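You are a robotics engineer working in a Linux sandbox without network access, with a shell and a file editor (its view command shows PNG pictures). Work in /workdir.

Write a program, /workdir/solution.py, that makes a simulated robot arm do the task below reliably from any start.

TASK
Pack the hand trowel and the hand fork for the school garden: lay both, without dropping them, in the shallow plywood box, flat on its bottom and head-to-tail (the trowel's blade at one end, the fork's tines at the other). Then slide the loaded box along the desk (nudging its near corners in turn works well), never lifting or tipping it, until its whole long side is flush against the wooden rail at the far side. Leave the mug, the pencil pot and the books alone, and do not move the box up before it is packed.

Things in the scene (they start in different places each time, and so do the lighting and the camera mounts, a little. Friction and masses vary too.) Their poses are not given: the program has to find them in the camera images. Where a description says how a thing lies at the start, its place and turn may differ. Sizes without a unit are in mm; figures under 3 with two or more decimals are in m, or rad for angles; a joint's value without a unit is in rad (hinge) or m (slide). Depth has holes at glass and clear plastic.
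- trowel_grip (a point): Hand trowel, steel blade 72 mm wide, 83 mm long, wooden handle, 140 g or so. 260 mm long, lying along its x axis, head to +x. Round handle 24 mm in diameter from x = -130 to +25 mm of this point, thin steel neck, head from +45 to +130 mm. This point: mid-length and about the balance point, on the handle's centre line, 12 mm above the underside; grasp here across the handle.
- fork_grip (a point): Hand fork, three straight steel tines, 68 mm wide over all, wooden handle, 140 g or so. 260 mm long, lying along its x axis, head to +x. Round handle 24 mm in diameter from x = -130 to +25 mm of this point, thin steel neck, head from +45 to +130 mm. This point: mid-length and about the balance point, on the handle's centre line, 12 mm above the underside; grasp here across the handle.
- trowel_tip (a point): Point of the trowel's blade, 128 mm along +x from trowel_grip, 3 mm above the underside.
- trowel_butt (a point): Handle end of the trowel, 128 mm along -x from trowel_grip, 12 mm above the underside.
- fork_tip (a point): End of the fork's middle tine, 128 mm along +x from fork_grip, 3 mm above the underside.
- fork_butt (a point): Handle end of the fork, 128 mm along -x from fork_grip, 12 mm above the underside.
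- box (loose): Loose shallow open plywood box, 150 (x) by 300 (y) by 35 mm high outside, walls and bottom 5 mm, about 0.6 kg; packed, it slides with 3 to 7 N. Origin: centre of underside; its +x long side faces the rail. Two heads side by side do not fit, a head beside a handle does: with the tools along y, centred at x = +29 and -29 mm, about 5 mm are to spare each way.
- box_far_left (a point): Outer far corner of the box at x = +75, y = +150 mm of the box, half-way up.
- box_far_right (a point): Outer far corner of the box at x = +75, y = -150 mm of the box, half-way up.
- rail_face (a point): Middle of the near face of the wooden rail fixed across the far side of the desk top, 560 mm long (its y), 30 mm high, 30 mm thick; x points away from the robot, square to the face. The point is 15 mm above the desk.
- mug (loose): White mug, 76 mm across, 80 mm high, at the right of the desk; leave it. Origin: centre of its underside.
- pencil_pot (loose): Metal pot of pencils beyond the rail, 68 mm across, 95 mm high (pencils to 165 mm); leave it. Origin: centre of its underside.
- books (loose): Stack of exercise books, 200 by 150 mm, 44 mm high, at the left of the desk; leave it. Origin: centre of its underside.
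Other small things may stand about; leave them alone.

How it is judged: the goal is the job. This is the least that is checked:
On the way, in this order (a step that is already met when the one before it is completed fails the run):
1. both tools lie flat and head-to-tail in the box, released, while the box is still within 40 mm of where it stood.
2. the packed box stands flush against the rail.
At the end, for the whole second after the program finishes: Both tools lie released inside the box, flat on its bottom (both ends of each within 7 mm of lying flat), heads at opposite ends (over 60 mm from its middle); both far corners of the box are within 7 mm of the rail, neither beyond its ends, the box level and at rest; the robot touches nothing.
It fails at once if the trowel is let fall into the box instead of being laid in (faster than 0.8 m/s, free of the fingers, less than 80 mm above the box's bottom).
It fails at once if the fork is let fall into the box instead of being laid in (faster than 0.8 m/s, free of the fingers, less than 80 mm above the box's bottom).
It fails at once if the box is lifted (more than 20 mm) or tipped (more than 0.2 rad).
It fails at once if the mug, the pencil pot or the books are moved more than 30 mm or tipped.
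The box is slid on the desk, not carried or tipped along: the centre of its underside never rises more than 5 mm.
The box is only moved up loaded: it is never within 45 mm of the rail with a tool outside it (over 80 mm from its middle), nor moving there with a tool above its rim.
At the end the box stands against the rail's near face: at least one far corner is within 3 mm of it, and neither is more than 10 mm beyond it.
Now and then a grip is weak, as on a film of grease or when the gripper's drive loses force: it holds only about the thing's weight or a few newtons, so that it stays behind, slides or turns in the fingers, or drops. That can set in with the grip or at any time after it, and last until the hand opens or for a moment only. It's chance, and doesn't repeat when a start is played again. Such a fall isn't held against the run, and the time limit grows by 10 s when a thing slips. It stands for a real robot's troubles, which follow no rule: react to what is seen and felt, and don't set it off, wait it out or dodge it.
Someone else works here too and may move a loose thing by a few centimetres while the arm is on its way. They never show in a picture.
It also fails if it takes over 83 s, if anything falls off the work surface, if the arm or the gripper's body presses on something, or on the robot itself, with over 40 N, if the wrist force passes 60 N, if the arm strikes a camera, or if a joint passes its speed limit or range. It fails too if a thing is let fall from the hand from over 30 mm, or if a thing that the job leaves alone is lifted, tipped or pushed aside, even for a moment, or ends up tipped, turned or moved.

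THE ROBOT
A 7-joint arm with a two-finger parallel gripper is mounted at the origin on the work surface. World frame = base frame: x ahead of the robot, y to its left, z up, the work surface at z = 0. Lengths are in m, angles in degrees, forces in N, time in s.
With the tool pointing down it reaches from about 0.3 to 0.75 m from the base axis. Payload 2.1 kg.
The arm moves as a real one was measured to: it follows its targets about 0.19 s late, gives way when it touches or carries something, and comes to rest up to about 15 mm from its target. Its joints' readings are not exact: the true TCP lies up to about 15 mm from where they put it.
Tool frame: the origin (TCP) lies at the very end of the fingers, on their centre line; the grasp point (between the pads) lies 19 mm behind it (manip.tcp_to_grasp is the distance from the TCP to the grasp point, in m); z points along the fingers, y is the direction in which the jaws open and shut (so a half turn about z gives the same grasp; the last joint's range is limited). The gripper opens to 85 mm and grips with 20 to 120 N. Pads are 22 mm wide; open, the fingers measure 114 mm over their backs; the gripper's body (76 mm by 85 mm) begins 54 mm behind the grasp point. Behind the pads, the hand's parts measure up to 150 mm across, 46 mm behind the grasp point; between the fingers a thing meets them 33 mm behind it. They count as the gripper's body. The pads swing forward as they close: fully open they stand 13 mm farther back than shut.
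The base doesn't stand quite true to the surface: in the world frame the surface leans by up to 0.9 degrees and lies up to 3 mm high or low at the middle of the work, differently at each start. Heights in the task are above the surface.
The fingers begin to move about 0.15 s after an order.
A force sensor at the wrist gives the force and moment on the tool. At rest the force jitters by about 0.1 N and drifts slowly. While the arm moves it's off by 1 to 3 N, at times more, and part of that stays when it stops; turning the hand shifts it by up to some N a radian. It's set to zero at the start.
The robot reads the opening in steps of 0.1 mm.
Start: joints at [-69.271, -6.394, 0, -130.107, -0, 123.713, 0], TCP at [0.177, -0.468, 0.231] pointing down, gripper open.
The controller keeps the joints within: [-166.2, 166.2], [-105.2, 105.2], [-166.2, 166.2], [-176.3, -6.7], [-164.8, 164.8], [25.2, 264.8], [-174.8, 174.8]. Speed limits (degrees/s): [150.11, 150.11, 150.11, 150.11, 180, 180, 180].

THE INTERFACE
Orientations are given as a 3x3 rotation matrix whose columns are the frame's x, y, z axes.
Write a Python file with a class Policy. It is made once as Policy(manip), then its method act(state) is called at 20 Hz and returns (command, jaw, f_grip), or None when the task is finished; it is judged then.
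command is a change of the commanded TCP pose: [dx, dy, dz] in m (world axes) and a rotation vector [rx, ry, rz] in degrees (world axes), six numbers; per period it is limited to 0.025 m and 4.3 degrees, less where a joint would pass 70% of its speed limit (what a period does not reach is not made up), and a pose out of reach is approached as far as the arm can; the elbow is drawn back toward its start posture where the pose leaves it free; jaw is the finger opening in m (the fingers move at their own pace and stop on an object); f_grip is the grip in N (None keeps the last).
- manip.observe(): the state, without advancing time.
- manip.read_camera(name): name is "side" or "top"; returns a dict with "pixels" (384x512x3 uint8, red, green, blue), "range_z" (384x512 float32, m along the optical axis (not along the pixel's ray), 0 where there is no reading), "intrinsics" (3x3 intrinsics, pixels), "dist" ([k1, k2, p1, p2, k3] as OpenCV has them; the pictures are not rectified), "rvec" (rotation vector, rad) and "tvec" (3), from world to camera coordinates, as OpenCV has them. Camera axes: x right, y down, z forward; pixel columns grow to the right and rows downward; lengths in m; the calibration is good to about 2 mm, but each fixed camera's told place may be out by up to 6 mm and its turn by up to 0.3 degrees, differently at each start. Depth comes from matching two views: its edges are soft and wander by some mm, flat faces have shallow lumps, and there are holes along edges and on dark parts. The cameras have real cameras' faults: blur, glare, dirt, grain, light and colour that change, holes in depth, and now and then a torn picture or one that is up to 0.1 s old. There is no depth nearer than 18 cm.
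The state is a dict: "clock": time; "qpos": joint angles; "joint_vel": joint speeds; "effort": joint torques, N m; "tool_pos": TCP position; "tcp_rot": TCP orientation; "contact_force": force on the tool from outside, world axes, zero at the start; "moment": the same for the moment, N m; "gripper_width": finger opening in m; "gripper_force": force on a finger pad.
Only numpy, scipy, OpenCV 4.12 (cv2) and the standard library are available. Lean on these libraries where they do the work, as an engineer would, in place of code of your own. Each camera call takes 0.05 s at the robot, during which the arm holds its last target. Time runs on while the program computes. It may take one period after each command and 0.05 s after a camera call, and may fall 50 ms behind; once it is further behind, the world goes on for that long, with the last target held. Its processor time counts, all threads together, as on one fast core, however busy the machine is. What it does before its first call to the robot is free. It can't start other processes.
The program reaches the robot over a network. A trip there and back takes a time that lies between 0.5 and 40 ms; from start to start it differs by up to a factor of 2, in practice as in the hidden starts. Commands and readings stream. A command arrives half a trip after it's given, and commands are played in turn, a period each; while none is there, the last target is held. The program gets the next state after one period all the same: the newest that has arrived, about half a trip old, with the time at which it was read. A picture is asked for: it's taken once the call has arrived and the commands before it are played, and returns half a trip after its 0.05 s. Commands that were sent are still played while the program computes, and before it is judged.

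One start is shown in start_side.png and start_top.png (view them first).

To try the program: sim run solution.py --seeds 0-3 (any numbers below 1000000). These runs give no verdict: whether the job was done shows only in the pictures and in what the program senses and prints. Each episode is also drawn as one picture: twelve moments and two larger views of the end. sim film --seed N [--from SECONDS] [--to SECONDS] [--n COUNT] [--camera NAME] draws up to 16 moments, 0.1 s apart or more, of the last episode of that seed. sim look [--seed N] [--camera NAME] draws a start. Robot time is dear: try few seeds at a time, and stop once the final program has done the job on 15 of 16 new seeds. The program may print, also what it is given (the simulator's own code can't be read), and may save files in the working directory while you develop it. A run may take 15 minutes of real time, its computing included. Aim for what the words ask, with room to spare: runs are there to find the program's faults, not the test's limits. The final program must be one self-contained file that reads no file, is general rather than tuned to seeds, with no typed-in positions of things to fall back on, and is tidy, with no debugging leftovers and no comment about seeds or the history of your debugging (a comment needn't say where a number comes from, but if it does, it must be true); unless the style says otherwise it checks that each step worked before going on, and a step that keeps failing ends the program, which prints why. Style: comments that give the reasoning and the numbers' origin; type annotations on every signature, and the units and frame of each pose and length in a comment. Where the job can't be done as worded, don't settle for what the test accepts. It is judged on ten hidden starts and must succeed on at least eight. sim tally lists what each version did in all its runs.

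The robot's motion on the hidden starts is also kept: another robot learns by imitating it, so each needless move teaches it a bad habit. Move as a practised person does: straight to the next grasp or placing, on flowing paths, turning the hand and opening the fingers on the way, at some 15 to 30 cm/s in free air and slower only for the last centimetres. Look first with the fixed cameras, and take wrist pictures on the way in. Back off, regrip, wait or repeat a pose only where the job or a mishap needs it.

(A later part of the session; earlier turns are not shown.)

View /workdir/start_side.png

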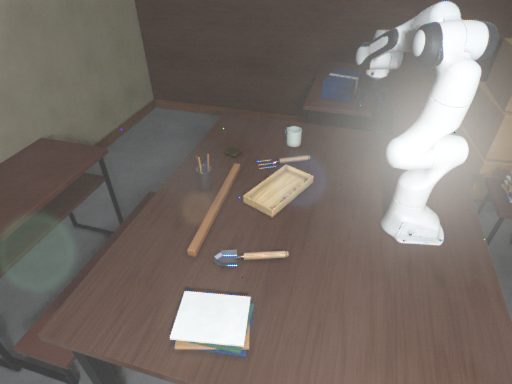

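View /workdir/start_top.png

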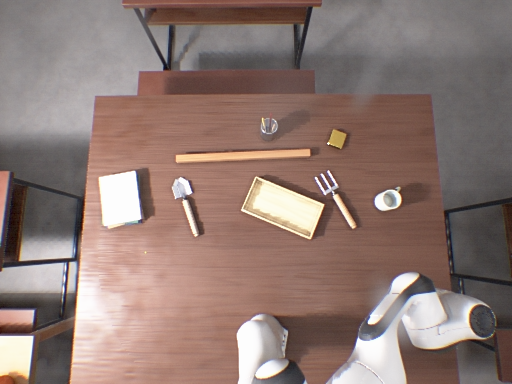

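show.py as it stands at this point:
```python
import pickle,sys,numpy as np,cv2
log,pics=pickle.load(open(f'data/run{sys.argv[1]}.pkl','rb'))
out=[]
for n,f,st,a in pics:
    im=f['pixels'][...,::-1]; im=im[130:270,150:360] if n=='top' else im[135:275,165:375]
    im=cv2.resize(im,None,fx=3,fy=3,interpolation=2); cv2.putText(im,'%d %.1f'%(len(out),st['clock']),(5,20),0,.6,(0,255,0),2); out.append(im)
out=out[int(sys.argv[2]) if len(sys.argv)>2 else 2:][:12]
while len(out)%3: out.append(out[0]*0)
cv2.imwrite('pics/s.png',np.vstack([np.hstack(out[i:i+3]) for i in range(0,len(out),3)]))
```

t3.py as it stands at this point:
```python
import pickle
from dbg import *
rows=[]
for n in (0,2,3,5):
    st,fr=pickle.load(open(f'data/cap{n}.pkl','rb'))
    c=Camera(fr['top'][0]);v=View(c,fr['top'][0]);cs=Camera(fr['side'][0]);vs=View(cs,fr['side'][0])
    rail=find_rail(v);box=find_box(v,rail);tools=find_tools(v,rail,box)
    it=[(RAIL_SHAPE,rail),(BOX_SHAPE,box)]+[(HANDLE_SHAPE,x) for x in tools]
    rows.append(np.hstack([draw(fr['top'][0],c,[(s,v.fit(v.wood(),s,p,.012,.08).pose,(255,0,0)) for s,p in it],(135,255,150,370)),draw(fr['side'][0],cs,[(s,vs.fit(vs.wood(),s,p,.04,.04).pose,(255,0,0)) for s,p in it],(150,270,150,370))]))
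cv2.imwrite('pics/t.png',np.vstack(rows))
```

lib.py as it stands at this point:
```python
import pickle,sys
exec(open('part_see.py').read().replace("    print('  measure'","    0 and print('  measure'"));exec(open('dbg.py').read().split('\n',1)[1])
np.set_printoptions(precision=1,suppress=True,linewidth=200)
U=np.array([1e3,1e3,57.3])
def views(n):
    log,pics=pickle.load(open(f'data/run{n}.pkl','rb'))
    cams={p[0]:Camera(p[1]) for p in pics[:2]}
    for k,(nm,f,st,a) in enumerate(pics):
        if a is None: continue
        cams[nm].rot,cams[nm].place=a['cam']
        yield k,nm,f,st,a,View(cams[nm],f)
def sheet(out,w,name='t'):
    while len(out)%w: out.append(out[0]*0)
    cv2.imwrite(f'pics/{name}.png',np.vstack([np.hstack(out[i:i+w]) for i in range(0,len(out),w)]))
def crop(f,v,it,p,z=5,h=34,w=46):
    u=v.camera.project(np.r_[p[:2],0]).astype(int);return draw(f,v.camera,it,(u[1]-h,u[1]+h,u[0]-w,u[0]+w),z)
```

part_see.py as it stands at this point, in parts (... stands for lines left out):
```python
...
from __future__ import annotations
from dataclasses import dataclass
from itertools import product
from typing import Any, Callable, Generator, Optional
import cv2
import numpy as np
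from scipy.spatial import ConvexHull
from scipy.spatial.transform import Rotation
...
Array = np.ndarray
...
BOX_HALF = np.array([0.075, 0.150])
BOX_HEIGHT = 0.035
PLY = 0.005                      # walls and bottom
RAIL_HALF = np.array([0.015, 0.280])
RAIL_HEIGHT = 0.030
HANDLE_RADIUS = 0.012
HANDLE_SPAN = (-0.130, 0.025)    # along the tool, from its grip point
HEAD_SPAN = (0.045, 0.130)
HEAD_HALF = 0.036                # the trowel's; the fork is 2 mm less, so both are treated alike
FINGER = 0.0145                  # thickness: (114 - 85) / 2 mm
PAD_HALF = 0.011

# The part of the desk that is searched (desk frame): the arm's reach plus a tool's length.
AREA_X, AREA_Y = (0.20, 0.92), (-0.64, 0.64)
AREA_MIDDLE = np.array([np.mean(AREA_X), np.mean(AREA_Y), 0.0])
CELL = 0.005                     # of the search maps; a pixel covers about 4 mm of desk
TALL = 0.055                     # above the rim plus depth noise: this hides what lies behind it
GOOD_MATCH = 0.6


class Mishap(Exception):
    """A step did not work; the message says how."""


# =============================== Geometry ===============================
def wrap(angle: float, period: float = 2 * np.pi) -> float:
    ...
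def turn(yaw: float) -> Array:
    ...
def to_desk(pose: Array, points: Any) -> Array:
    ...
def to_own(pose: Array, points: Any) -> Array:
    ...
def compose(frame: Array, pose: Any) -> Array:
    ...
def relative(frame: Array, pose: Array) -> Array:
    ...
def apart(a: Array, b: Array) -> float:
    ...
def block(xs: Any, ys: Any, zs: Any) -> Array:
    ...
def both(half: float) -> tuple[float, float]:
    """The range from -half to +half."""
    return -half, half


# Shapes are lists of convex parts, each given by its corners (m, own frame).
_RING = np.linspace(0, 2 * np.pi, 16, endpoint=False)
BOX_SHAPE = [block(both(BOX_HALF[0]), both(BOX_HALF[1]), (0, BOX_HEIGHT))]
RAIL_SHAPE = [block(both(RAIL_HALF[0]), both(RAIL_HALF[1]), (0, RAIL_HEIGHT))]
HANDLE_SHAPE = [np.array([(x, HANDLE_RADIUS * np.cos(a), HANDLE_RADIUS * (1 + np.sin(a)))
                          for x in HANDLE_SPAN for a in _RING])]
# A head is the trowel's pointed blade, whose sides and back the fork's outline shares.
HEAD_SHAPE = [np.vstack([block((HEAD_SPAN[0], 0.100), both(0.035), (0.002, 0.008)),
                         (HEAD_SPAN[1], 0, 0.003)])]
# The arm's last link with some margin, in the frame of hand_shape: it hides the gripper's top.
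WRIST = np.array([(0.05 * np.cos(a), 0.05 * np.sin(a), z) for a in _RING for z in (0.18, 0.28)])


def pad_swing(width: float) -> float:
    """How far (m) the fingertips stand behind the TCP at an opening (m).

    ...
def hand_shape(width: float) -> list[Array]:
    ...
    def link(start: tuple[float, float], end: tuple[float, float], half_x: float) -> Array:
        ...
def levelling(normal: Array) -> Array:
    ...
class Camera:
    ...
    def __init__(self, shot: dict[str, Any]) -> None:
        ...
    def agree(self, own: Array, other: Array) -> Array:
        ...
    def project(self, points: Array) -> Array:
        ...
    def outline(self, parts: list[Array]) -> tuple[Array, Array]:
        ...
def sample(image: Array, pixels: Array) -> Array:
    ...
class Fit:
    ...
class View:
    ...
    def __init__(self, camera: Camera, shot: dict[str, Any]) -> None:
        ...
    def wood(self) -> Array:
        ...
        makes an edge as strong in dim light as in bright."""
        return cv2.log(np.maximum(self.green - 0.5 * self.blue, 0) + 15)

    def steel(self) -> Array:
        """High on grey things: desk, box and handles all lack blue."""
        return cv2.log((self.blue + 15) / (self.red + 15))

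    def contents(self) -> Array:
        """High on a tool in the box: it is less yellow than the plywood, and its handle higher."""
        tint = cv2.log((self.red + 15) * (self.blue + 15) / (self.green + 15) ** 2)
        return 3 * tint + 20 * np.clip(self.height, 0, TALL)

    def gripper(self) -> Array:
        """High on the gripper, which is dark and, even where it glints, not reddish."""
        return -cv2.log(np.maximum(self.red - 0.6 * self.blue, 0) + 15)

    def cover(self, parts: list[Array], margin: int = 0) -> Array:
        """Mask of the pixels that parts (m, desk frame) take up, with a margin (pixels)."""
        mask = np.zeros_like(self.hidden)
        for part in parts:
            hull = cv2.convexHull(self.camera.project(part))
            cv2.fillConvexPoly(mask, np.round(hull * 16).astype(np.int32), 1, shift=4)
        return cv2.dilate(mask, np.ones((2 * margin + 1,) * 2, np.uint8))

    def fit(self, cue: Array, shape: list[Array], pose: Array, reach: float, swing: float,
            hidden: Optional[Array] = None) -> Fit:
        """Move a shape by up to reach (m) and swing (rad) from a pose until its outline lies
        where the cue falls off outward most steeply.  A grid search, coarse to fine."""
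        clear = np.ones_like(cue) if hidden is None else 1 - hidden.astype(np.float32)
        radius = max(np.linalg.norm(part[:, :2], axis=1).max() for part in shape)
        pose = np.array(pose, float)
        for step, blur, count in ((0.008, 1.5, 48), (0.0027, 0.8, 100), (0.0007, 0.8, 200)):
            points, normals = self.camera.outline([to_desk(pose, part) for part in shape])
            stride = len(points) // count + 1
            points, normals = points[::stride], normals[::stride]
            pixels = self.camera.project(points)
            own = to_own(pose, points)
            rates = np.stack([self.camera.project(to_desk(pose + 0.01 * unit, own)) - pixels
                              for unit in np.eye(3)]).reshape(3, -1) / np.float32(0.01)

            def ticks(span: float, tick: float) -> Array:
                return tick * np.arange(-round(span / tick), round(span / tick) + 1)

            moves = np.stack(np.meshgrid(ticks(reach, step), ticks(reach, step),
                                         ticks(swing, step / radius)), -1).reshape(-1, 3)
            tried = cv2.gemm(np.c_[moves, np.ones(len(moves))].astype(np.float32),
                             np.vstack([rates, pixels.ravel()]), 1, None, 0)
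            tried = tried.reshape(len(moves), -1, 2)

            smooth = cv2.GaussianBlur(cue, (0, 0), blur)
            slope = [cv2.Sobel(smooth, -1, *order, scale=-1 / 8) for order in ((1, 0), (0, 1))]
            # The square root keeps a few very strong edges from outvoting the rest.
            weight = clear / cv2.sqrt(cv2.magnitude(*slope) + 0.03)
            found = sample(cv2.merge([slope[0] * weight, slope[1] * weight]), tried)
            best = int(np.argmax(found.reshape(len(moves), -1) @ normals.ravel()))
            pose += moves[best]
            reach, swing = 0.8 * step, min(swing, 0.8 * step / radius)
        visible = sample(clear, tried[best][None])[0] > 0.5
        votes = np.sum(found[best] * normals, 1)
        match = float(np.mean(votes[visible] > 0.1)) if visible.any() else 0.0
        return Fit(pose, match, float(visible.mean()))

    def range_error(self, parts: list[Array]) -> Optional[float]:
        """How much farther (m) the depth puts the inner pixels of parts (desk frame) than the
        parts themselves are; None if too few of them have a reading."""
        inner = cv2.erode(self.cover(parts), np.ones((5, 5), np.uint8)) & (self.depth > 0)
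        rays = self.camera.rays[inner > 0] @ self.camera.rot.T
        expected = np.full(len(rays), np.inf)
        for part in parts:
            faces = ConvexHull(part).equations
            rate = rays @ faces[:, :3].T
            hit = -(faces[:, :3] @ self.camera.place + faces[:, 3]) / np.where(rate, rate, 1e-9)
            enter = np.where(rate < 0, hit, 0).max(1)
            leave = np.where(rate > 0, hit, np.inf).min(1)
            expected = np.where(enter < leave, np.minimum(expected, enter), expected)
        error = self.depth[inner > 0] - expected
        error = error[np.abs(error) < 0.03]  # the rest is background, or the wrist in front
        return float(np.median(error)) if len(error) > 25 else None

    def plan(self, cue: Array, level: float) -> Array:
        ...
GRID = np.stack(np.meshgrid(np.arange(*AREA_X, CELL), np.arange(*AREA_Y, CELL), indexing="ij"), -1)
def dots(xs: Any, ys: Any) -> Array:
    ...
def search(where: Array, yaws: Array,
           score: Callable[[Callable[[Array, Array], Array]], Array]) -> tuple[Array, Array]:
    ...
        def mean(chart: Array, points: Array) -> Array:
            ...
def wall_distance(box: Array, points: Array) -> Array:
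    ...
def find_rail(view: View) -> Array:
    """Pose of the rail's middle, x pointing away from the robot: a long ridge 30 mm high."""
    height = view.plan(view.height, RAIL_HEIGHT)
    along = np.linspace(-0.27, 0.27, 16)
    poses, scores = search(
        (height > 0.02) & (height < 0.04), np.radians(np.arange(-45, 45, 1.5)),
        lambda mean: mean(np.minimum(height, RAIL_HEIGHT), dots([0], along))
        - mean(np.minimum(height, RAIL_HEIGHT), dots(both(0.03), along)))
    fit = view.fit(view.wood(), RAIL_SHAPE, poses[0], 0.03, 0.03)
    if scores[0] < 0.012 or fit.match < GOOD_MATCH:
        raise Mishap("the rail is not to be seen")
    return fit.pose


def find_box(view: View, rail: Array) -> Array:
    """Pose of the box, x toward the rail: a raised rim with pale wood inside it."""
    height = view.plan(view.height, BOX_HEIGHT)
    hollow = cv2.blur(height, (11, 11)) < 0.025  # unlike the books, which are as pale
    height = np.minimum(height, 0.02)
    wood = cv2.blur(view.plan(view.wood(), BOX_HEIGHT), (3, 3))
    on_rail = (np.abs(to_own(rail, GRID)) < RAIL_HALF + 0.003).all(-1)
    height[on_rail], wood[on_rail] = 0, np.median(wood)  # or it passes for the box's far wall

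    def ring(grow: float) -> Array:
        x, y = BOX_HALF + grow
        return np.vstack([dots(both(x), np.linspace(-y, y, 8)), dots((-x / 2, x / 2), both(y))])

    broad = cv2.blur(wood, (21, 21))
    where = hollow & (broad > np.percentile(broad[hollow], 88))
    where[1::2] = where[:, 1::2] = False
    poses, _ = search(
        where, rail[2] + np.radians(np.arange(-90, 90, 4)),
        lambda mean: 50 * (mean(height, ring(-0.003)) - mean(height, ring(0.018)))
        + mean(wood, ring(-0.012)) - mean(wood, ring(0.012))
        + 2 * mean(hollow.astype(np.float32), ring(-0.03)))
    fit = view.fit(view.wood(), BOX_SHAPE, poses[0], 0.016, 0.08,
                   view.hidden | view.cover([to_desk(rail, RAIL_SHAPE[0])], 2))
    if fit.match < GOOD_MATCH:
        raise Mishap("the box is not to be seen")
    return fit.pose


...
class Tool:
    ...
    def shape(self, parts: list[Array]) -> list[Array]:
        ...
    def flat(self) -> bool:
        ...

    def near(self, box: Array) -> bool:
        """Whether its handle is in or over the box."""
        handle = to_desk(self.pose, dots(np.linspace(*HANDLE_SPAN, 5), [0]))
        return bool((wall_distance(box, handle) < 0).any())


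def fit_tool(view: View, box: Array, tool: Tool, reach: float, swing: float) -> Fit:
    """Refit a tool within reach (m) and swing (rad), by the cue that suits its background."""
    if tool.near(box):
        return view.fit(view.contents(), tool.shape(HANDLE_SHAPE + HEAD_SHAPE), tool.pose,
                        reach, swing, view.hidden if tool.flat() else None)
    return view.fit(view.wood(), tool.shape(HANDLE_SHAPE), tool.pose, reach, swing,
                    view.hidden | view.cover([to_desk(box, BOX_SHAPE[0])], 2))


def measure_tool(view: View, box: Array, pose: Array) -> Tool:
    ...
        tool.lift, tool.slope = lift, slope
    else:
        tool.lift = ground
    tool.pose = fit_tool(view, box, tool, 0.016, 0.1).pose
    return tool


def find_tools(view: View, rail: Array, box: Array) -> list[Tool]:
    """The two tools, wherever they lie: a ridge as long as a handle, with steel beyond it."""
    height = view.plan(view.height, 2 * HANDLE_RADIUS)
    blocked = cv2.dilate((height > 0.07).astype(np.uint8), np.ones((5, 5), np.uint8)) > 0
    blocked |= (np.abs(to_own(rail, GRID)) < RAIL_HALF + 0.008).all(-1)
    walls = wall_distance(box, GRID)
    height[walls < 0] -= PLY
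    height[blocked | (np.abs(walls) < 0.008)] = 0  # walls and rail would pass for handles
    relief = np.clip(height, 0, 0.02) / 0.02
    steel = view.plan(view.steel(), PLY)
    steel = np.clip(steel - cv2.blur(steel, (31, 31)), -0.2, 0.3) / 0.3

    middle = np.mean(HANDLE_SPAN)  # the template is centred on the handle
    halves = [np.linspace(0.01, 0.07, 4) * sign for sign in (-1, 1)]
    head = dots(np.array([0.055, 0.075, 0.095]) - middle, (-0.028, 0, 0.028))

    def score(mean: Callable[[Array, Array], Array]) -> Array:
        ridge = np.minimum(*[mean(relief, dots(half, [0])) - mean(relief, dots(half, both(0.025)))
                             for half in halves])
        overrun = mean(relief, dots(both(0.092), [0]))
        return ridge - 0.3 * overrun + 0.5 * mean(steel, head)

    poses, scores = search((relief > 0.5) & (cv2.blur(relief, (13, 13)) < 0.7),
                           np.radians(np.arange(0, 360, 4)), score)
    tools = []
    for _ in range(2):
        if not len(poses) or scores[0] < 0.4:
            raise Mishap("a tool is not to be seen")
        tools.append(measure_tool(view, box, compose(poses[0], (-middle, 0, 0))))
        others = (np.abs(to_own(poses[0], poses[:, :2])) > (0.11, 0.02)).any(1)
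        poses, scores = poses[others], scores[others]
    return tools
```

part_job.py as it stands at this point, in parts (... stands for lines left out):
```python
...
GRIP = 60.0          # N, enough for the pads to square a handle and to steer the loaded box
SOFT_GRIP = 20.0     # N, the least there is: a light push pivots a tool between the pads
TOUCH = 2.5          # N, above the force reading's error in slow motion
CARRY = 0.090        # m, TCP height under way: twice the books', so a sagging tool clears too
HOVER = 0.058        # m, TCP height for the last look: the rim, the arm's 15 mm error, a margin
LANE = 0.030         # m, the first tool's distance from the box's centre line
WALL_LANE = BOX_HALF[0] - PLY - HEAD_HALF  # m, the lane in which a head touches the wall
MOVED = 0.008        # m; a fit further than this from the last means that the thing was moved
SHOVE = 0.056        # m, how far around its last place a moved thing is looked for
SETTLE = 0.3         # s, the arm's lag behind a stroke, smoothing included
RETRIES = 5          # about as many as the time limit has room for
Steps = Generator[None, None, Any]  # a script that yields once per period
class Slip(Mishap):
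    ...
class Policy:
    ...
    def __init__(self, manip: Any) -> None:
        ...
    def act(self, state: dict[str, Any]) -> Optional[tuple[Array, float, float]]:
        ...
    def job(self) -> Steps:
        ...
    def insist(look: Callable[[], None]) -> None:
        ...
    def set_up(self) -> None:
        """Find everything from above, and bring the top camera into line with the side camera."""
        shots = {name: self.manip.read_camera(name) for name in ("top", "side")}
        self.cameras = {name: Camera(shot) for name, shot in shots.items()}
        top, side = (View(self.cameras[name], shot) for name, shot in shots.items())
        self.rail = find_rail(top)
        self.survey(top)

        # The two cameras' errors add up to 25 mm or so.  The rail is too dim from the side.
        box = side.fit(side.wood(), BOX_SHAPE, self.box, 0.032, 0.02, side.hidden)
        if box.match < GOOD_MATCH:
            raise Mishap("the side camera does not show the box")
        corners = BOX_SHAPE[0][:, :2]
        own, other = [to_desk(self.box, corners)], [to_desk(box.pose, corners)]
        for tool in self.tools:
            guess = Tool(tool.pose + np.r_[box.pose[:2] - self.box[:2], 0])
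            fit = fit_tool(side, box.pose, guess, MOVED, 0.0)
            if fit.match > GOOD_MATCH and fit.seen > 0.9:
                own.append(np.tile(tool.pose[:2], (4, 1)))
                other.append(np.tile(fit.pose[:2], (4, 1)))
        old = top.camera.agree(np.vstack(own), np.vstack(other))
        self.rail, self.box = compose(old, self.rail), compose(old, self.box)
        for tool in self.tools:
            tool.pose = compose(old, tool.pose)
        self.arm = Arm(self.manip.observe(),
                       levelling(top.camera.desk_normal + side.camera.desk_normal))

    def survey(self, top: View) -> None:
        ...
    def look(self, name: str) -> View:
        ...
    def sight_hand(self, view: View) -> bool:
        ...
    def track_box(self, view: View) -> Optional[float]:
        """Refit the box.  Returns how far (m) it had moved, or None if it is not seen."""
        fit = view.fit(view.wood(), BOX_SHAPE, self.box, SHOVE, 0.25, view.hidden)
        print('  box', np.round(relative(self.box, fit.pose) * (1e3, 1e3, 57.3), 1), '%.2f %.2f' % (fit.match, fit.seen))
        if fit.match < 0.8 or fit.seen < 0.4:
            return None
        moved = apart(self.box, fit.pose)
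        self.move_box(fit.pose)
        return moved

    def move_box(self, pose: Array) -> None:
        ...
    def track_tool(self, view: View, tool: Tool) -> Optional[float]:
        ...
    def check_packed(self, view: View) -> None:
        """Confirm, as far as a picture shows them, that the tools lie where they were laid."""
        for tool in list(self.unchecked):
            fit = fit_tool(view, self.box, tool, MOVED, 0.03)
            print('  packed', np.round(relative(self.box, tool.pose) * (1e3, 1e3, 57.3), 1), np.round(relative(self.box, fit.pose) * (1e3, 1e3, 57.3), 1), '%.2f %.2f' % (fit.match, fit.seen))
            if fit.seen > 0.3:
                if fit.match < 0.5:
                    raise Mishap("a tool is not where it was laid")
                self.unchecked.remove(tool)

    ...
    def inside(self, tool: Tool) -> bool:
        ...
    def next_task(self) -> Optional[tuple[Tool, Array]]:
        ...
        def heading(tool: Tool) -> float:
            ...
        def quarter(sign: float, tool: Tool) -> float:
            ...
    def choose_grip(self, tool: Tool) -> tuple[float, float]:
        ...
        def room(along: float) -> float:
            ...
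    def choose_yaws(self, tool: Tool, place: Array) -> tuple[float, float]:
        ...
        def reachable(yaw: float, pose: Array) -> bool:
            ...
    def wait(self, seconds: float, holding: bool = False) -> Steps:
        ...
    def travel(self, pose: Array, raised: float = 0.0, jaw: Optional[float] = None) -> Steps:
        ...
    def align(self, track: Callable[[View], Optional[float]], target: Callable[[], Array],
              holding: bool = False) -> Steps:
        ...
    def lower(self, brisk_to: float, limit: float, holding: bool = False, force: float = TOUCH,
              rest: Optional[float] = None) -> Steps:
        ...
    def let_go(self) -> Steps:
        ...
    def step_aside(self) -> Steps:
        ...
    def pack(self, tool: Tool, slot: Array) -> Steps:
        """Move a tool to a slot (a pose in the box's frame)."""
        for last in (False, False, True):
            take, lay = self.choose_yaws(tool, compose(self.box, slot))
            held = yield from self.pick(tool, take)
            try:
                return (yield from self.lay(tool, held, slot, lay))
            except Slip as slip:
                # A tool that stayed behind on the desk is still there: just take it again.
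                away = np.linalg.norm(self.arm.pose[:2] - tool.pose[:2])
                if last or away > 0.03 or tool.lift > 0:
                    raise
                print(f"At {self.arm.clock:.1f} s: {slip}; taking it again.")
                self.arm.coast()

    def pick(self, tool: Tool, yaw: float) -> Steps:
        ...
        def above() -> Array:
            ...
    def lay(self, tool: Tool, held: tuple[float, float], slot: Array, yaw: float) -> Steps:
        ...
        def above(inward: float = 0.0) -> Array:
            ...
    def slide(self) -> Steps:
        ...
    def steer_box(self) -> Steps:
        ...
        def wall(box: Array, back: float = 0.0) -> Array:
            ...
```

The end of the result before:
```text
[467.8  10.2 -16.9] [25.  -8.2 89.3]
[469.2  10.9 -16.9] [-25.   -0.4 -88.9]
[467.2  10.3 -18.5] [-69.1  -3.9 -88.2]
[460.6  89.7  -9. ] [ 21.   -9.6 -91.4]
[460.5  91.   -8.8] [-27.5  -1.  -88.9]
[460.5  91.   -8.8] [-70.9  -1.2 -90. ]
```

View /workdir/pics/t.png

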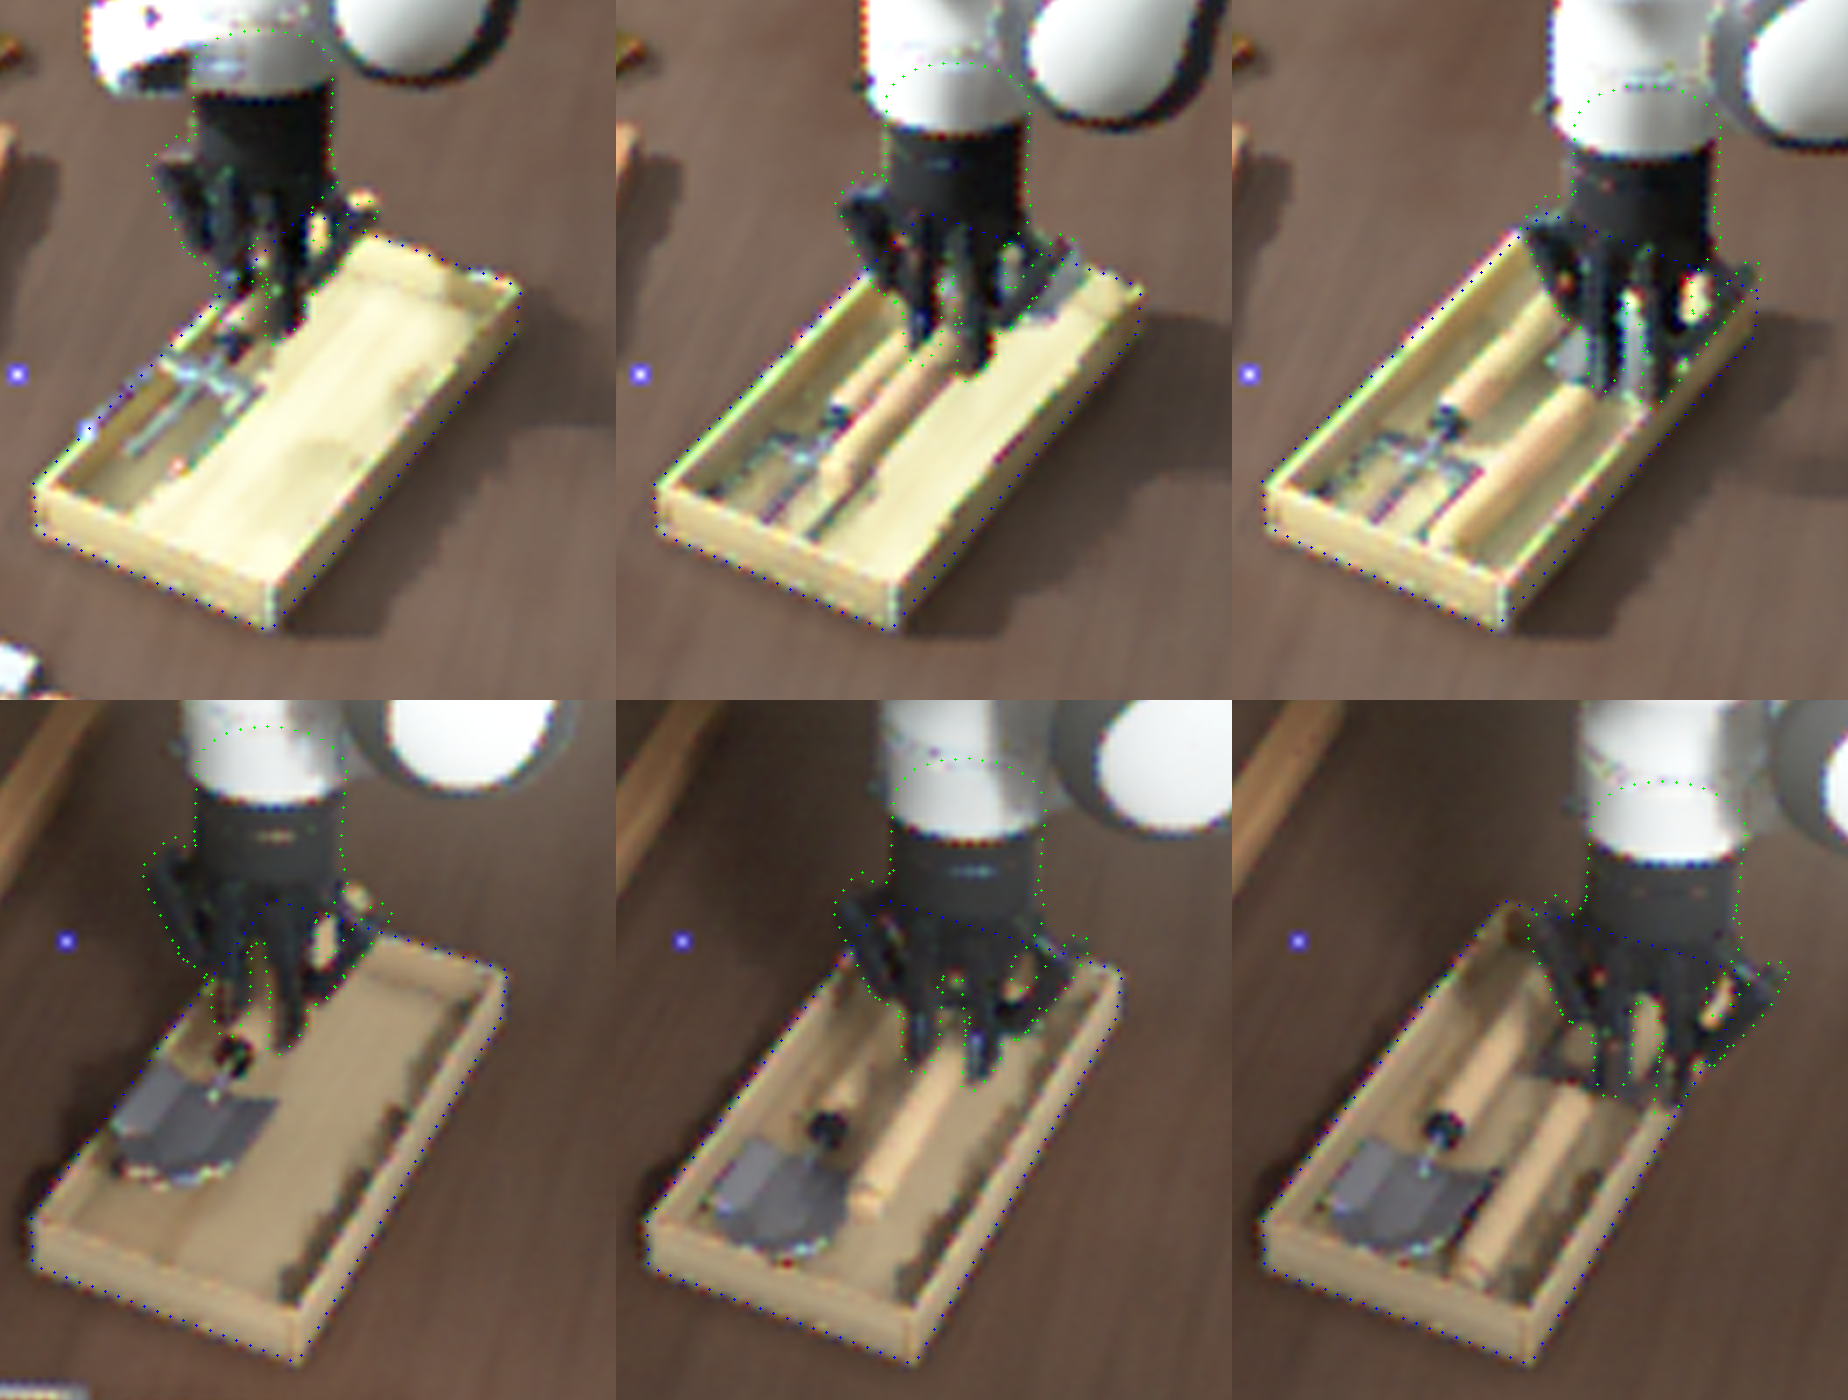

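```bash
cd /workdir; cat > t10.py <<'E'
exec(open('lib.py').read())
log,pics=pickle.load(open(f'data/run{sys.argv[1]}.pkl','rb'))
for k in map(int,sys.argv[2:]):
  t0=pics[k][2]['clock'];box=pics[k+1][3]['box']
  for l in log:
    st=l['st']
    if t0-.2<st['clock']<t0+2.3:
        p=l['rep']+np.r_[l['off'],0];R=pics[k][3]['level']@st['tcp_rot']
        print('%.2f'%st['clock'],relative(box,p[[0,1,3]])*U,'z %.1f'%(p[2]*1e3),'tilt',R[:2,2]*57.3,'F',st['contact_force'],'M',st['moment']*10,'w %.1f'%(st['gripper_width']*1e3))
E
python t10.py 1 6
```

```text
15.07 [-27.4   2.9 -88.3] z 61.4 tilt [-0.1  0.2] F [-1.5 -0.7 -1.1] M [-0.2 -0.8 -0.2] w 21.9
15.12 [-26.9   1.6 -88.5] z 60.8 tilt [-0.1  0.2] F [-1.9 -0.9 -1.4] M [-0.2 -0.9 -0.2] w 21.9
15.18 [-25.9   0.6 -88.7] z 59.9 tilt [-0.1  0.1] F [-1.8 -0.8 -1.7] M [-0.2 -0.9 -0.2] w 21.9
15.30 [-25.8  -0.8 -88.9] z 59.1 tilt [-0.2  0.1] F [-2.1 -0.4 -1.9] M [-0.3 -0.8 -0.2] w 21.9
15.35 [-25.8  -1.1 -89. ] z 58.8 tilt [-0.2  0.1] F [-1.6 -0.8 -1.4] M [-0.3 -0.8 -0.1] w 21.9
15.40 [-25.9  -1.1 -89. ] z 58.7 tilt [-0.2  0.1] F [-1.5 -0.7 -1.4] M [-0.2 -0.8 -0.1] w 21.9
15.45 [-26.1  -0.8 -89.1] z 58.6 tilt [-0.2  0.1] F [-1.9 -1.1 -1.3] M [-0.4 -0.8 -0.2] w 21.9
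15.50 [-26.3  -0.2 -89.2] z 58.5 tilt [-0.2  0.2] F [-1.7 -0.6 -1.3] M [-0.  -0.7 -0.2] w 21.9
15.55 [-26.4   0.4 -89.2] z 58.0 tilt [-0.2  0.2] F [-2.  -0.5 -1. ] M [-0.  -0.9 -0.2] w 21.9
15.60 [-26.5   1.  -89.2] z 56.9 tilt [-0.2  0.1] F [-2.1 -0.7 -1. ] M [ 0.  -0.8 -0.2] w 21.9
15.65 [-26.4   1.3 -89.3] z 55.0 tilt [-0.2  0.1] F [-2.2 -0.3 -1.1] M [ 0.2 -0.8 -0.2] w 21.9
15.70 [-26.3   1.4 -89.3] z 52.3 tilt [-0.2  0.1] F [-2.1 -1.2 -1.6] M [ 0.  -0.8 -0.2] w 21.9
15.75 [-26.2   1.2 -89.4] z 48.8 tilt [-0.1  0. ] F [-1.9  0.2 -2.1] M [-0.  -0.9 -0.2] w 21.9
15.80 [-26.2   1.1 -89.5] z 44.6 tilt [-0.1 -0. ] F [-1.6 -0.7 -2. ] M [-0.1 -0.9 -0.2] w 21.9
15.85 [-26.3   1.  -89.5] z 40.1 tilt [-0.1 -0.1] F [-2.  -0.7 -0.9] M [-0.1 -0.8 -0.2] w 21.9
15.90 [-26.3   1.  -89.6] z 35.5 tilt [-0.1 -0.1] F [-1.6 -0.8 -2.3] M [-0.  -0.9 -0.2] w 21.9
15.95 [-26.5   1.1 -89.7] z 31.0 tilt [-0.1 -0.1] F [-1.5 -1.  -1.3] M [-0.  -0.9 -0.2] w 21.9
16.00 [-26.7   1.2 -89.7] z 26.9 tilt [-0.1 -0.2] F [-1.4 -1.4 -1.4] M [ 0.1 -0.7 -0.2] w 21.9
16.05 [-26.8   1.2 -89.8] z 23.3 tilt [-0.1 -0.2] F [-2.1 -0.8 -2.3] M [ 0.1 -0.8 -0.2] w 21.9
16.10 [-26.8   1.1 -89.9] z 20.2 tilt [-0.1 -0.2] F [-2.5 -1.  -2.2] M [ 0.1 -0.8 -0.2] w 21.9
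16.15 [-26.8   0.9 -89.9] z 17.8 tilt [-0.1 -0.2] F [-2.  -0.3 -1.6] M [ 0.1 -0.8 -0.2] w 21.9
16.20 [-26.7   0.7 -90. ] z 16.0 tilt [-0.1 -0.2] F [-2.5 -0.3 -1.6] M [ 0.1 -0.8 -0.2] w 21.9
16.25 [-26.6   0.4 -90. ] z 14.6 tilt [-0.  -0.2] F [-2.  -0.4 -1.8] M [-0.  -0.8 -0.2] w 21.9
16.30 [-26.5   0.2 -90.1] z 13.3 tilt [-0.  -0.1] F [-1.8 -0.1 -1.3] M [-0.1 -0.8 -0.2] w 21.9
16.35 [-26.4   0.1 -90.1] z 12.0 tilt [ 0.  -0.1] F [-2.2 -0.8 -1.2] M [-0.1 -0.8 -0.2] w 21.9
16.40 [-26.4   0.  -90.1] z 10.6 tilt [ 0.  -0.1] F [-1.7 -0.5 -1.2] M [-0.1 -0.8 -0.2] w 21.9
16.45 [-26.5   0.  -90.1] z 9.1 tilt [ 0.  -0.1] F [-1.7 -0.4 -1.3] M [-0.  -0.8 -0.2] w 21.9
16.50 [-26.7   0.1 -90.1] z 7.4 tilt [ 0.  -0.1] F [-2.  -0.8 -1.4] M [-0.1 -0.8 -0.2] w 21.9
16.55 [-26.9   0.1 -90.1] z 5.6 tilt [ 0.  -0.1] F [-2.2 -0.5 -1.5] M [ 0.3 -1.  -0.3] w 21.9
16.60 [-27.    0.5 -90.1] z 4.8 tilt [ 0.1 -0.1] F [-11.5  -2.2  27.6] M [-4.2 25.8 -0.7] w 21.9
16.65 [-26.3   0.7 -90.1] z 5.0 tilt [ 0.2 -0. ] F [-2.  -0.6  0.4] M [ 1.2 -0.4  0. ] w 21.9
16.70 [-25.7   0.9 -90.1] z 4.9 tilt [0.2 0. ] F [-2.9 -0.6  2.9] M [ 0.9  1.6 -0. ] w 21.9
16.75 [-25.4   0.9 -90.1] z 5.1 tilt [0.3 0.1] F [-2.4 -0.4 -0.1] M [ 1.1 -0.3  0. ] w 21.9
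16.80 [-25.2   0.9 -90.1] z 5.1 tilt [0.3 0.1] F [-1.9 -0.7 -0.1] M [-0.2 -0.6 -0.2] w 24.4
16.85 [-25.2   0.9 -90.1] z 5.1 tilt [0.3 0.1] F [-2.  -0.6  0.1] M [-0.2 -0.6 -0.2] w 31.6
16.90 [-25.2   0.9 -90.2] z 5.1 tilt [0.3 0.1] F [-1.7 -0.6  0.1] M [-0.3 -0.6 -0.2] w 35.8
16.95 [-25.2   1.  -90.2] z 5.1 tilt [0.3 0.1] F [-2.2 -0.8  0.2] M [-0.2 -0.5 -0.2] w 36.0
17.00 [-24.9   1.  -90.2] z 5.3 tilt [0.3 0.1] F [-1.9 -0.5 -0.1] M [-0.2 -0.5 -0.2] w 36.0
17.05 [-24.3   1.3 -90.2] z 6.5 tilt [0.4 0.2] F [-1.8 -0.7 -1. ] M [-0.4 -0.7 -0.2] w 36.0
17.10 [-23.6   1.8 -90.2] z 9.2 tilt [0.6 0.2] F [-2.1 -0.4 -1.3] M [-0.4 -0.5 -0.2] w 36.0
17.15 [-23.2   2.5 -90.1] z 13.8 tilt [0.6 0.3] F [-1.1  0.2 -1.7] M [-0.3 -0.6 -0.2] w 36.0
17.20 [-23.    3.2 -89.9] z 20.2 tilt [0.6 0.4] F [-2.  -0.2 -2. ] M [-0.2 -0.5 -0.2] w 36.0
17.25 [-22.9   3.8 -89.7] z 28.0 tilt [0.6 0.5] F [-2.1 -0.5 -1.5] M [-0.2 -0.6 -0.2] w 36.0
17.30 [-22.8   4.2 -89.6] z 36.6 tilt [0.6 0.5] F [-1.2 -0.9 -0.4] M [-0.1 -0.7 -0.2] w 36.0
17.35 [-23.    4.2 -89.5] z 44.7 tilt [0.6 0.6] F [-1.6 -1.1 -0.6] M [-0.2 -0.9 -0.3] w 36.0
17.40 [-23.8   3.8 -89.4] z 51.4 tilt [0.6 0.7] F [-1.1 -1.5  0.5] M [-0.3 -1.1 -0.2] w 36.0
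17.45 [-25.9   2.9 -89.4] z 55.8 tilt [0.5 0.7] F [-0.9 -0.6  2.3] M [-0.5 -1.3 -0.2] w 36.0
17.50 [-29.6   1.7 -89.4] z 57.7 tilt [0.5 0.7] F [-0.5 -0.6  0.9] M [-0.6 -1.6 -0.2] w 36.0
```

```bash
cd /workdir; cat > t11.py <<'E'
exec(open('lib.py').read())
log,pics=pickle.load(open(f'data/run1.pkl','rb'));c=Camera(pics[1][1]);V=[View(c,pics[k][1]) for k in (1,3,6,7)]
H=V[1].hidden|V[2].hidden|V[3].hidden
for v in V:
  for cue in (v.wood(),np.sqrt(np.maximum(v.green-.5*v.blue,0))/4,v.green/100):
    print(v.fit(cue,BOX_SHAPE,pics[6][3]['box'],.016,.1,v.hidden).pose*U,v.fit(cue,BOX_SHAPE,pics[6][3]['box'],.016,.1,H).pose*U,end=' | ')
  print()
d=np.clip(128+2*(V[3].green-V[0].green),0,255).astype(np.uint8)
cv2.imwrite('pics/t.png',crop(dict(pixels=np.dstack([d]*3)),V[0],[],pics[6][3]['box'],8))
E
python t11.py
```

View /workdir/pics/t.png

```text
[468.5   9.6 -17.1] [466.5  10.9 -18.5] | [468.5   9.6 -17.1] [466.5  10.2 -18.8] | [469.2   8.9 -16.5] [470.4   8.8 -16.5] | 
[467.8  10.2 -16.9] [465.8  11.6 -18.1] | [467.8  10.2 -16.9] [465.8  11.6 -18.3] | [477.2   8.2 -14. ] [472.4   8.9 -15.6] | 
[469.2  10.9 -16.9] [466.5  10.2 -18.8] | [469.2  10.2 -16.9] [466.5  10.2 -18.8] | [469.7   8.9 -16.5] [470.4   8.8 -16.5] | 
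[467.1  10.2 -18.3] [466.5  10.2 -18.8] | [467.1  10.2 -18.3] [466.5  10.2 -18.8] | [469.9   9.6 -16.5] [470.4   8.8 -16.5] |
```

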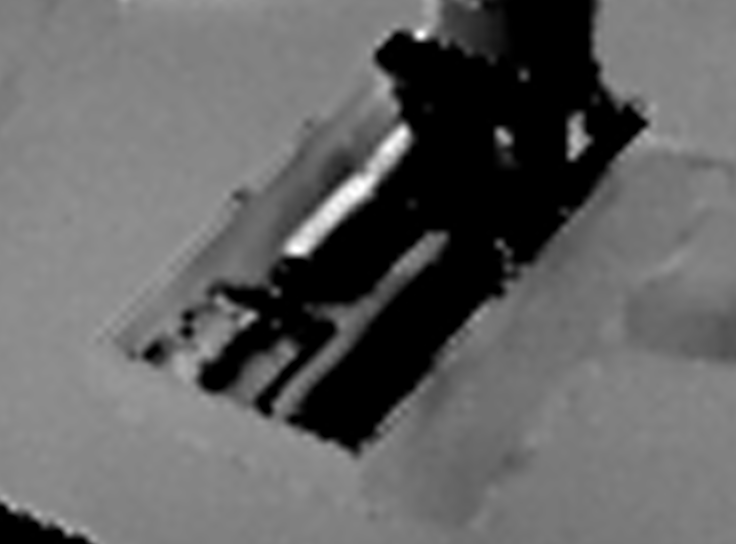

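```bash
cd /workdir; python - <<'E'
s=open('part_see.py').read()
a=s.index("    def fit(self, cue");b=s.index("    def range_error")
s=s[:a]+'''    def rates(self, pose: Array, own: Array) -> tuple[Array, Array]:
        """Pixels of a thing's points (m, own frame) at a pose, and their change per unit of x, y
        and yaw."""
        pixels = self.camera.project(to_desk(pose, own))
        moved = [self.camera.project(to_desk(pose + 0.01 * unit, own)) for unit in np.eye(3)]
        return pixels, (np.array(moved) - pixels) * np.float32(100)

    def spread(self, pose: Array, own: Array, reach: float, swing: float,
               step: float) -> tuple[Array, Array]:
        """A grid of poses within reach (m) and swing (rad) of one, between which a thing's points
        (m, own frame) move by step (m), and the points' pixels at each of them."""
        def ticks(span: float, tick: float) -> Array:
            return tick * np.arange(-round(span / tick), round(span / tick) + 1)

        radius = np.linalg.norm(own[:, :2], axis=1).max()
        moves = np.stack(np.meshgrid(ticks(reach, step), ticks(reach, step),
                                     ticks(swing, step / radius)), -1).reshape(-1, 3)
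        pixels, rates = self.rates(pose, own)
        tried = moves.astype(np.float32) @ rates.reshape(3, -1) + pixels.ravel()
        return pose + moves, tried.reshape(len(moves), -1, 2)

    def fit(self, cue: Array, shape: list[Array], pose: Array, reach: float, swing: float,
            hidden: Array) -> Fit:
        """Move a shape by up to reach (m) and swing (rad) from a pose until its outline lies
        where the cue falls off outward most steeply, leaving out the hidden pixels."""
        clear = 1 - hidden.astype(np.float32)
        for step, blur, count in ((0.008, 1.5, 48), (0.0027, 0.8, 150)):  # m, pixels, points
            points, normals = self.camera.outline([to_desk(pose, part) for part in shape])
            stride = len(points) // count + 1
            own, normals = to_own(pose, points[::stride]), normals[::stride]
            smooth = cv2.GaussianBlur(cue, (0, 0), blur)
            slope = [cv2.Sobel(smooth, -1, *order, scale=-1 / 8) for order in ((1, 0), (0, 1))]
            # The square root keeps a few very strong edges from outvoting the rest.
            weight = clear / cv2.sqrt(cv2.magnitude(*slope) + 0.03)
            edges = cv2.merge([slope[0] * weight, slope[1] * weight])
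            poses, tried = self.spread(pose, own, reach, swing, step)
            votes = sample(edges, tried).reshape(len(poses), -1) @ normals.ravel()
            pose = poses[np.argmax(votes)]
            reach, swing = min(reach, 0.006), min(swing, 0.04)

        # Find each point's edge along its normal, to a fraction of a pixel.
        pixels, rates = self.rates(pose, own)
        offsets = np.linspace(-2, 2, 17, dtype=np.float32)
        lines = pixels[:, None] + offsets[:, None] * normals[:, None]
        profile = np.sum(sample(edges, lines) * normals[:, None], -1)
        peak = np.maximum(profile - 0.8 * profile.max(1, keepdims=True), 0) + 1e-9
        found = peak @ offsets / peak.sum(1)
        visible = sample(clear, lines).min(1) > 0.5
        good = visible & (profile.max(1) > EDGE) & (np.abs(found) < 1.5)

        # Bright things bloom by up to a pixel, which would pull a half-hidden outline aside, so
        # the bloom is solved for with the pose.  A weak prior holds what the edges leave open.
        scale = np.array([0.004, 0.004, 0.03 * (swing > 0), 0.5])  # m, m, rad, pixels
        design = np.c_[np.sum(rates * normals, -1).T, np.ones(len(own))][good] * scale
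        trust, move = np.ones(good.sum()), np.zeros(4)
        for _ in range(4):  # Cauchy weights, since a shadow's edge can pass for the thing's
            move = np.linalg.solve((design.T * trust) @ design + 0.5 * np.eye(4),
                                   (design.T * trust) @ found[good])
            trust = 1 / (1 + ((design @ move - found[good]) / 0.5) ** 2)
        return Fit(pose + (move * scale)[:3], good.sum() / max(visible.sum(), 1), visible.mean())

'''+s[b:]
s=s.replace("GOOD_MATCH = 0.6\n","""EDGE = 0.1                       # least vote of a real edge: a step of about 6 % in a cue
GOOD_MATCH = 0.6                 # share of an outline on edges; true fits reach 0.8 or more
""")
a=s.index("    def contents(self)");b=s.index("    def gripper(self)");s=s[:a]+s[b:]
a=s.index("# A head is the trowel");b=s.index("# The arm's last link");s=s[:a]+s[b:]
s=s.replace("RAIL_SHAPE, poses[0], 0.03, 0.03)","RAIL_SHAPE, poses[0], 0.03, 0.03, view.hidden)")
s=s.replace("""view.fit(view.wood(), BOX_SHAPE, poses[0], 0.016, 0.08,
                   view.hidden | view.cover([to_desk(rail, RAIL_SHAPE[0])], 2))""","fit_box(view, rail, poses[0], 0.016, 0.08)")
s=s.replace('''def find_box(''','''def fit_box(view: View, rail: Array, box: Array, reach: float, swing: float) -> Fit:
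    """Refit the box within reach (m) and swing (rad) of a pose."""
    # The rail's far edge would pass for the box's when the two stand together.
    far_edge = to_desk(rail, block((0.010, RAIL_HALF[0]), both(RAIL_HALF[1]), [RAIL_HEIGHT]))
    return view.fit(view.wood(), BOX_SHAPE, box, reach, swing,
                    view.hidden | view.cover([far_edge], 2))


def find_box(''')
a=s.index("def fit_tool(");b=s.index("def find_tools")
s=s[:a]+'''def fit_handle(view: View, box: Array, tool: Tool, reach: float, swing: float) -> Fit:
    """Refit a tool on the desk, within reach (m) and swing (rad), by its handle's outline."""
    return view.fit(view.wood(), tool.shape(HANDLE_SHAPE), tool.pose, reach, swing,
                    view.hidden | view.cover([to_desk(box, BOX_SHAPE[0])], 2))


def match_tool(view: View, tool: Tool, reach: float, swing: float) -> Fit:
    """Refit a tool within reach (m) and swing (rad) where its handle does not stand out, as on
    plywood: by its black ferrule, its steel head and its handle's height.  Good to about 3 mm."""
    dark = -cv2.log(view.green + 15)
    along = np.linspace(-0.12, 0.01, 8)
    # Per mark: the cue in units of its usual contrast, its weight, points on it, points beside
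    # it.  The head's points lie on the fork's crossbar and tines, and so on the blade too.
    marks = ((dark / 0.6, 1, [(0.032, 0, 0.014)],
              [(0.016, 0, 0.014), (0.032, 0.017, 0.01), (0.032, -0.017, 0.01)]),
             ((view.steel() + 0.3 * dark) / 0.3, 2,
              np.vstack([block([0.053], np.linspace(-0.028, 0.028, 5), [0.007]),
                         block((0.07, 0.085, 0.1), (-0.031, 0, 0.031), [0.005])]),
              np.vstack([block((0.055, 0.07, 0.085, 0.1), both(0.041), [0.004]),
                         block([0.037], (-0.03, -0.02, 0.02, 0.03), [0.004])])),
             (np.minimum(view.height, tool.lift + 0.05) / 0.016, 1,
              block(along, [0], [0.018]), block(along, both(0.022), [0.012])))
    own = np.vstack(tool.shape([np.vstack(mark[2:]) for mark in marks]))
    pose, best, clear = tool.pose, 0.0, 1 - view.hidden.astype(np.float32) * tool.flat()
    for step in (0.003, 0.001):
        poses, tried = view.spread(pose, own, reach, swing, step)
        score, first = 0.0, 0
        for cue, weight, on, beside in marks:
            values = sample(cv2.GaussianBlur(cue, (0, 0), 0.6),
                            tried[:, first:first + len(on) + len(beside)])
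            score = score + weight * (values[:, :len(on)].mean(1) - values[:, len(on):].mean(1))
            first += values.shape[1]
        pose, best = poses[np.argmax(score)], score.max() / 4
        reach, swing = step, 0.03
    return Fit(pose, best, float(sample(clear, view.rates(pose, own)[0][None]).mean()))


def measure_tool(view: View, box: Array, pose: Array) -> Tool:
    """Refine a tool's rough pose in a top view, and tell from the depth whether it lies flat."""
    tool = Tool(pose)
    ground = PLY if tool.near(box) else 0.0
    along = np.linspace(-0.115, 0.010, 12)
    strip = to_desk(pose, block(along, np.linspace(-0.012, 0.012, 7), [2 * HANDLE_RADIUS]))
    crest = sample(view.height, view.camera.project(strip)[None]).reshape(len(along), -1).max(1)
    # The soft depth rounds the handle's 24 mm down to about 21.
    slope, lift = np.polyfit(along, crest - 0.021, 1)
    print('  measure', np.round([lift * 1e3, (lift + slope * along[0]) * 1e3], 1), ground)
    if max(lift, lift + slope * along[0]) > ground + 0.009:  # three times the depth's lumps
        tool.lift, tool.slope = lift, slope
    else:
        tool.lift = ground
    tool.pose = match_tool(view, tool, 0.018, 0.12).pose
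    if not tool.near(box):
        fit = fit_handle(view, box, tool, 0.008, 0.05)
        if fit.match > GOOD_MATCH and fit.seen > 0.6:
            tool.pose = fit.pose
    return tool


'''+s[b:]
open('part_see.py','w').write(s)
s=open('part_job.py').read()
s=s.replace("fit_tool(view, self.box, tool, MOVED, 0.03)","match_tool(view, tool, 0.009, 0.03)").replace("fit_tool(","fit_handle(").replace("if fit.match < 0.5:","if fit.match < 0.4:")
s=s.replace("view.fit(view.wood(), BOX_SHAPE, self.box, SHOVE, 0.25, view.hidden)","fit_box(view, self.rail, self.box, SHOVE, 0.25)").replace("side.fit(side.wood(), BOX_SHAPE, self.box, 0.032, 0.02, side.hidden)","fit_box(side, self.rail, self.box, 0.032, 0.02)")
s=s.replace("""                self.arm.coast()
""","""                self.arm.coast()
                self.arm.jaw = self.choose_grip(tool)[1]
""")
open('part_job.py','w').write(s)
E
cat > t12.py <<'E'
exec(open('lib.py').read())
import time
for n in range(1,8):
    log,pics=pickle.load(open(f'data/run{n}.pkl','rb'));cams={p[0]:Camera(p[1]) for p in pics[:2]}
    top=View(cams['top'],pics[0][1]);rail=find_rail(top);bt=find_box(top,rail);ts=find_tools(top,rail,bt)
    side=View(cams['side'],pics[1][1]);b0=fit_box(side,rail,bt,.032,.02).pose
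    print(n,'side-top box',(b0-bt)*U,'tools',[((fit_handle(side,b0,Tool(t.pose+np.r_[(b0-bt)[:2],0]),.008,.03).pose-t.pose)*U) for t in ts])
    for k,(nm,f,st,a) in enumerate(pics[2:12],2):
        if nm!='side':continue
        v=View(cams[nm],f);t=time.process_time();b=fit_box(v,a['rail'],a['box'],.056,.25);t1=time.process_time()
        p=a['level']@(st['tool_pos']-AREA_MIDDLE)+AREA_MIDDLE+a['offset'];yaw=np.arctan2(st['tcp_rot'][1,0],st['tcp_rot'][0,0])
        sh=[x+(0,0,p[2]) for x in hand_shape(st['gripper_width'])];h=v.fit(v.gripper(),sh,[p[0],p[1],yaw],.024,0,v.cover([WRIST+p]));t2=time.process_time()
        if b.seen>.6 and abs(p[1])<.2: print('   ',k,relative(b0,b.pose)*U,'%.2f %.2f'%(b.match,b.seen),'hand',(h.pose[:2]-p[:2])*1e3,'%.2f'%h.match,'ms %.0f %.0f'%((t1-t)*1e3,(t2-t1)*1e3), ['%.2f/%.2f'%(x.match,x.seen) for x in [match_tool(v,Tool(*t),.009,.03) for t in a.get('tools',[]) if t[1]>0]])
E
python t12.py | sed 's/array//g'
```

```text
1 side-top box [  7.4 -15.7  -0.8] tools [([  8.2, -22.1,  -0.1]), ([  9.7, -15.6,  -0.2])]
    3 [0.1 0.4 0.5] 0.91 0.73 hand [-3.5 -4.1] 0.81 ms 11 17 []
    6 [-0.1  0.5 -0. ] 1.00 0.75 hand [1.1 0.3] 0.76 ms 11 16 []
    7 [-0.5 -0.1 -0.3] 1.00 0.64 hand [ 0.4 -2.7] 0.90 ms 10 15 []
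    8 [ 40.2  45.4 -10.2] 0.31 0.86 hand [0.6 1.1] 0.91 ms 12 15 []
2 side-top box [ 0.8  1.3 -0.4] tools [([-0.2, -1.1, -0.9]), ([ 0.2,  2.1, -0. ])]
    6 [ 0.2  0.1 -0. ] 1.00 0.68 hand [-4.   3.4] 0.84 ms 11 16 []
    10 [0.  0.2 0.1] 1.00 0.76 hand [ 2.2 -0.4] 0.92 ms 11 15 []
    11 [0.1 0.2 0. ] 1.00 0.77 hand [0.1 3.7] 0.92 ms 12 16 []
3 side-top box [0.4 3.3 0.1] tools [([ 0.6,  1.8, -0.5]), ([ 2.9,  3.1, -0.6])]
    4 [-0.1 -0.7 -0.1] 1.00 0.69 hand [-3.3 -4.5] 0.88 ms 10 15 []
    7 [-0.2 -1.2 -0.1] 1.00 0.68 hand [0.1 0.2] 0.93 ms 9 14 []
    8 [ 0.4 -0.3  0.1] 1.00 0.77 hand [ 2.1 -2.9] 0.92 ms 10 14 []
    9 [ 62.1 -11.8 -12.4] 0.58 0.74 hand [-0.2 -0.4] 0.96 ms 11 16 []
    11 [ 88.3 -15.3 -13. ] 0.90 0.61 hand [-0.2  5.1] 0.91 ms 11 16 []
4 side-top box [0.8 0.2 0.1] tools [([ 0.7, -0.4, -0. ]), ([ 1.2, -2. , -0.8])]
    3 [0.2 0.6 0.1] 1.00 0.75 hand [-3.4  4.7] 0.91 ms 9 14 []
    6 [0.4 0.7 0.1] 1.00 0.67 hand [2.5 2.1] 0.89 ms 9 13 ['1.08/0.66']
    7 [0.4 0.5 0.1] 1.00 0.73 hand [0.4 1.2] 0.93 ms 10 13 ['1.05/0.71', '1.16/0.97']
5 side-top box [ 3.4  0.5 -0.1] tools [([-1.8, -5.1,  0. ]), ([4.2, 2.4, 0.2])]
    3 [ 0.  -0.1  0. ] 1.00 0.70 hand [-2.3 -1.2] 0.90 ms 10 14 []
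    6 [0.2 0.1 0. ] 1.00 0.72 hand [-0.1  2.1] 0.87 ms 11 14 ['0.96/0.51']
    7 [0.3 0.2 0.1] 1.00 0.71 hand [ 0.5 -2.4] 0.89 ms 10 14 ['0.96/0.85', '0.76/0.59']
6 side-top box [ 3.1 -8.4  0.7] tools [([ 1.2, -9.6,  0. ]), ([  2.6, -13.3,  -0.4])]
    3 [1.2 0.2 0.2] 0.99 0.76 hand [-3.  -0.2] 0.96 ms 10 13 []
    6 [-0.   1.6 -0.6] 0.97 0.72 hand [-0.4 -0.5] 0.95 ms 10 13 ['0.82/0.55']
    7 [ 1.1  2.5 -0. ] 0.98 0.70 hand [2.1 0.6] 0.88 ms 11 14 ['0.88/0.58', '1.01/0.89']
7 side-top box [1.3 1.8 0.4] tools [([ 3.5, -0.4, -0.7]), ([-1.1, -3. , -0. ])]
    3 [ 0.   0.1 -0.4] 1.00 0.69 hand [-4.  -3.7] 0.76 ms 10 13 []
    7 [ 0.4 -0.6 -0.2] 1.00 0.76 hand [-1.6  6.7] 0.76 ms 9 14 ['0.92/0.36']
    8 [-0.1 -0.9 -0.6] 1.00 0.64 hand [-0.1 -3.3] 0.81 ms 9 15 ['0.89/0.73', '0.80/0.71']
```

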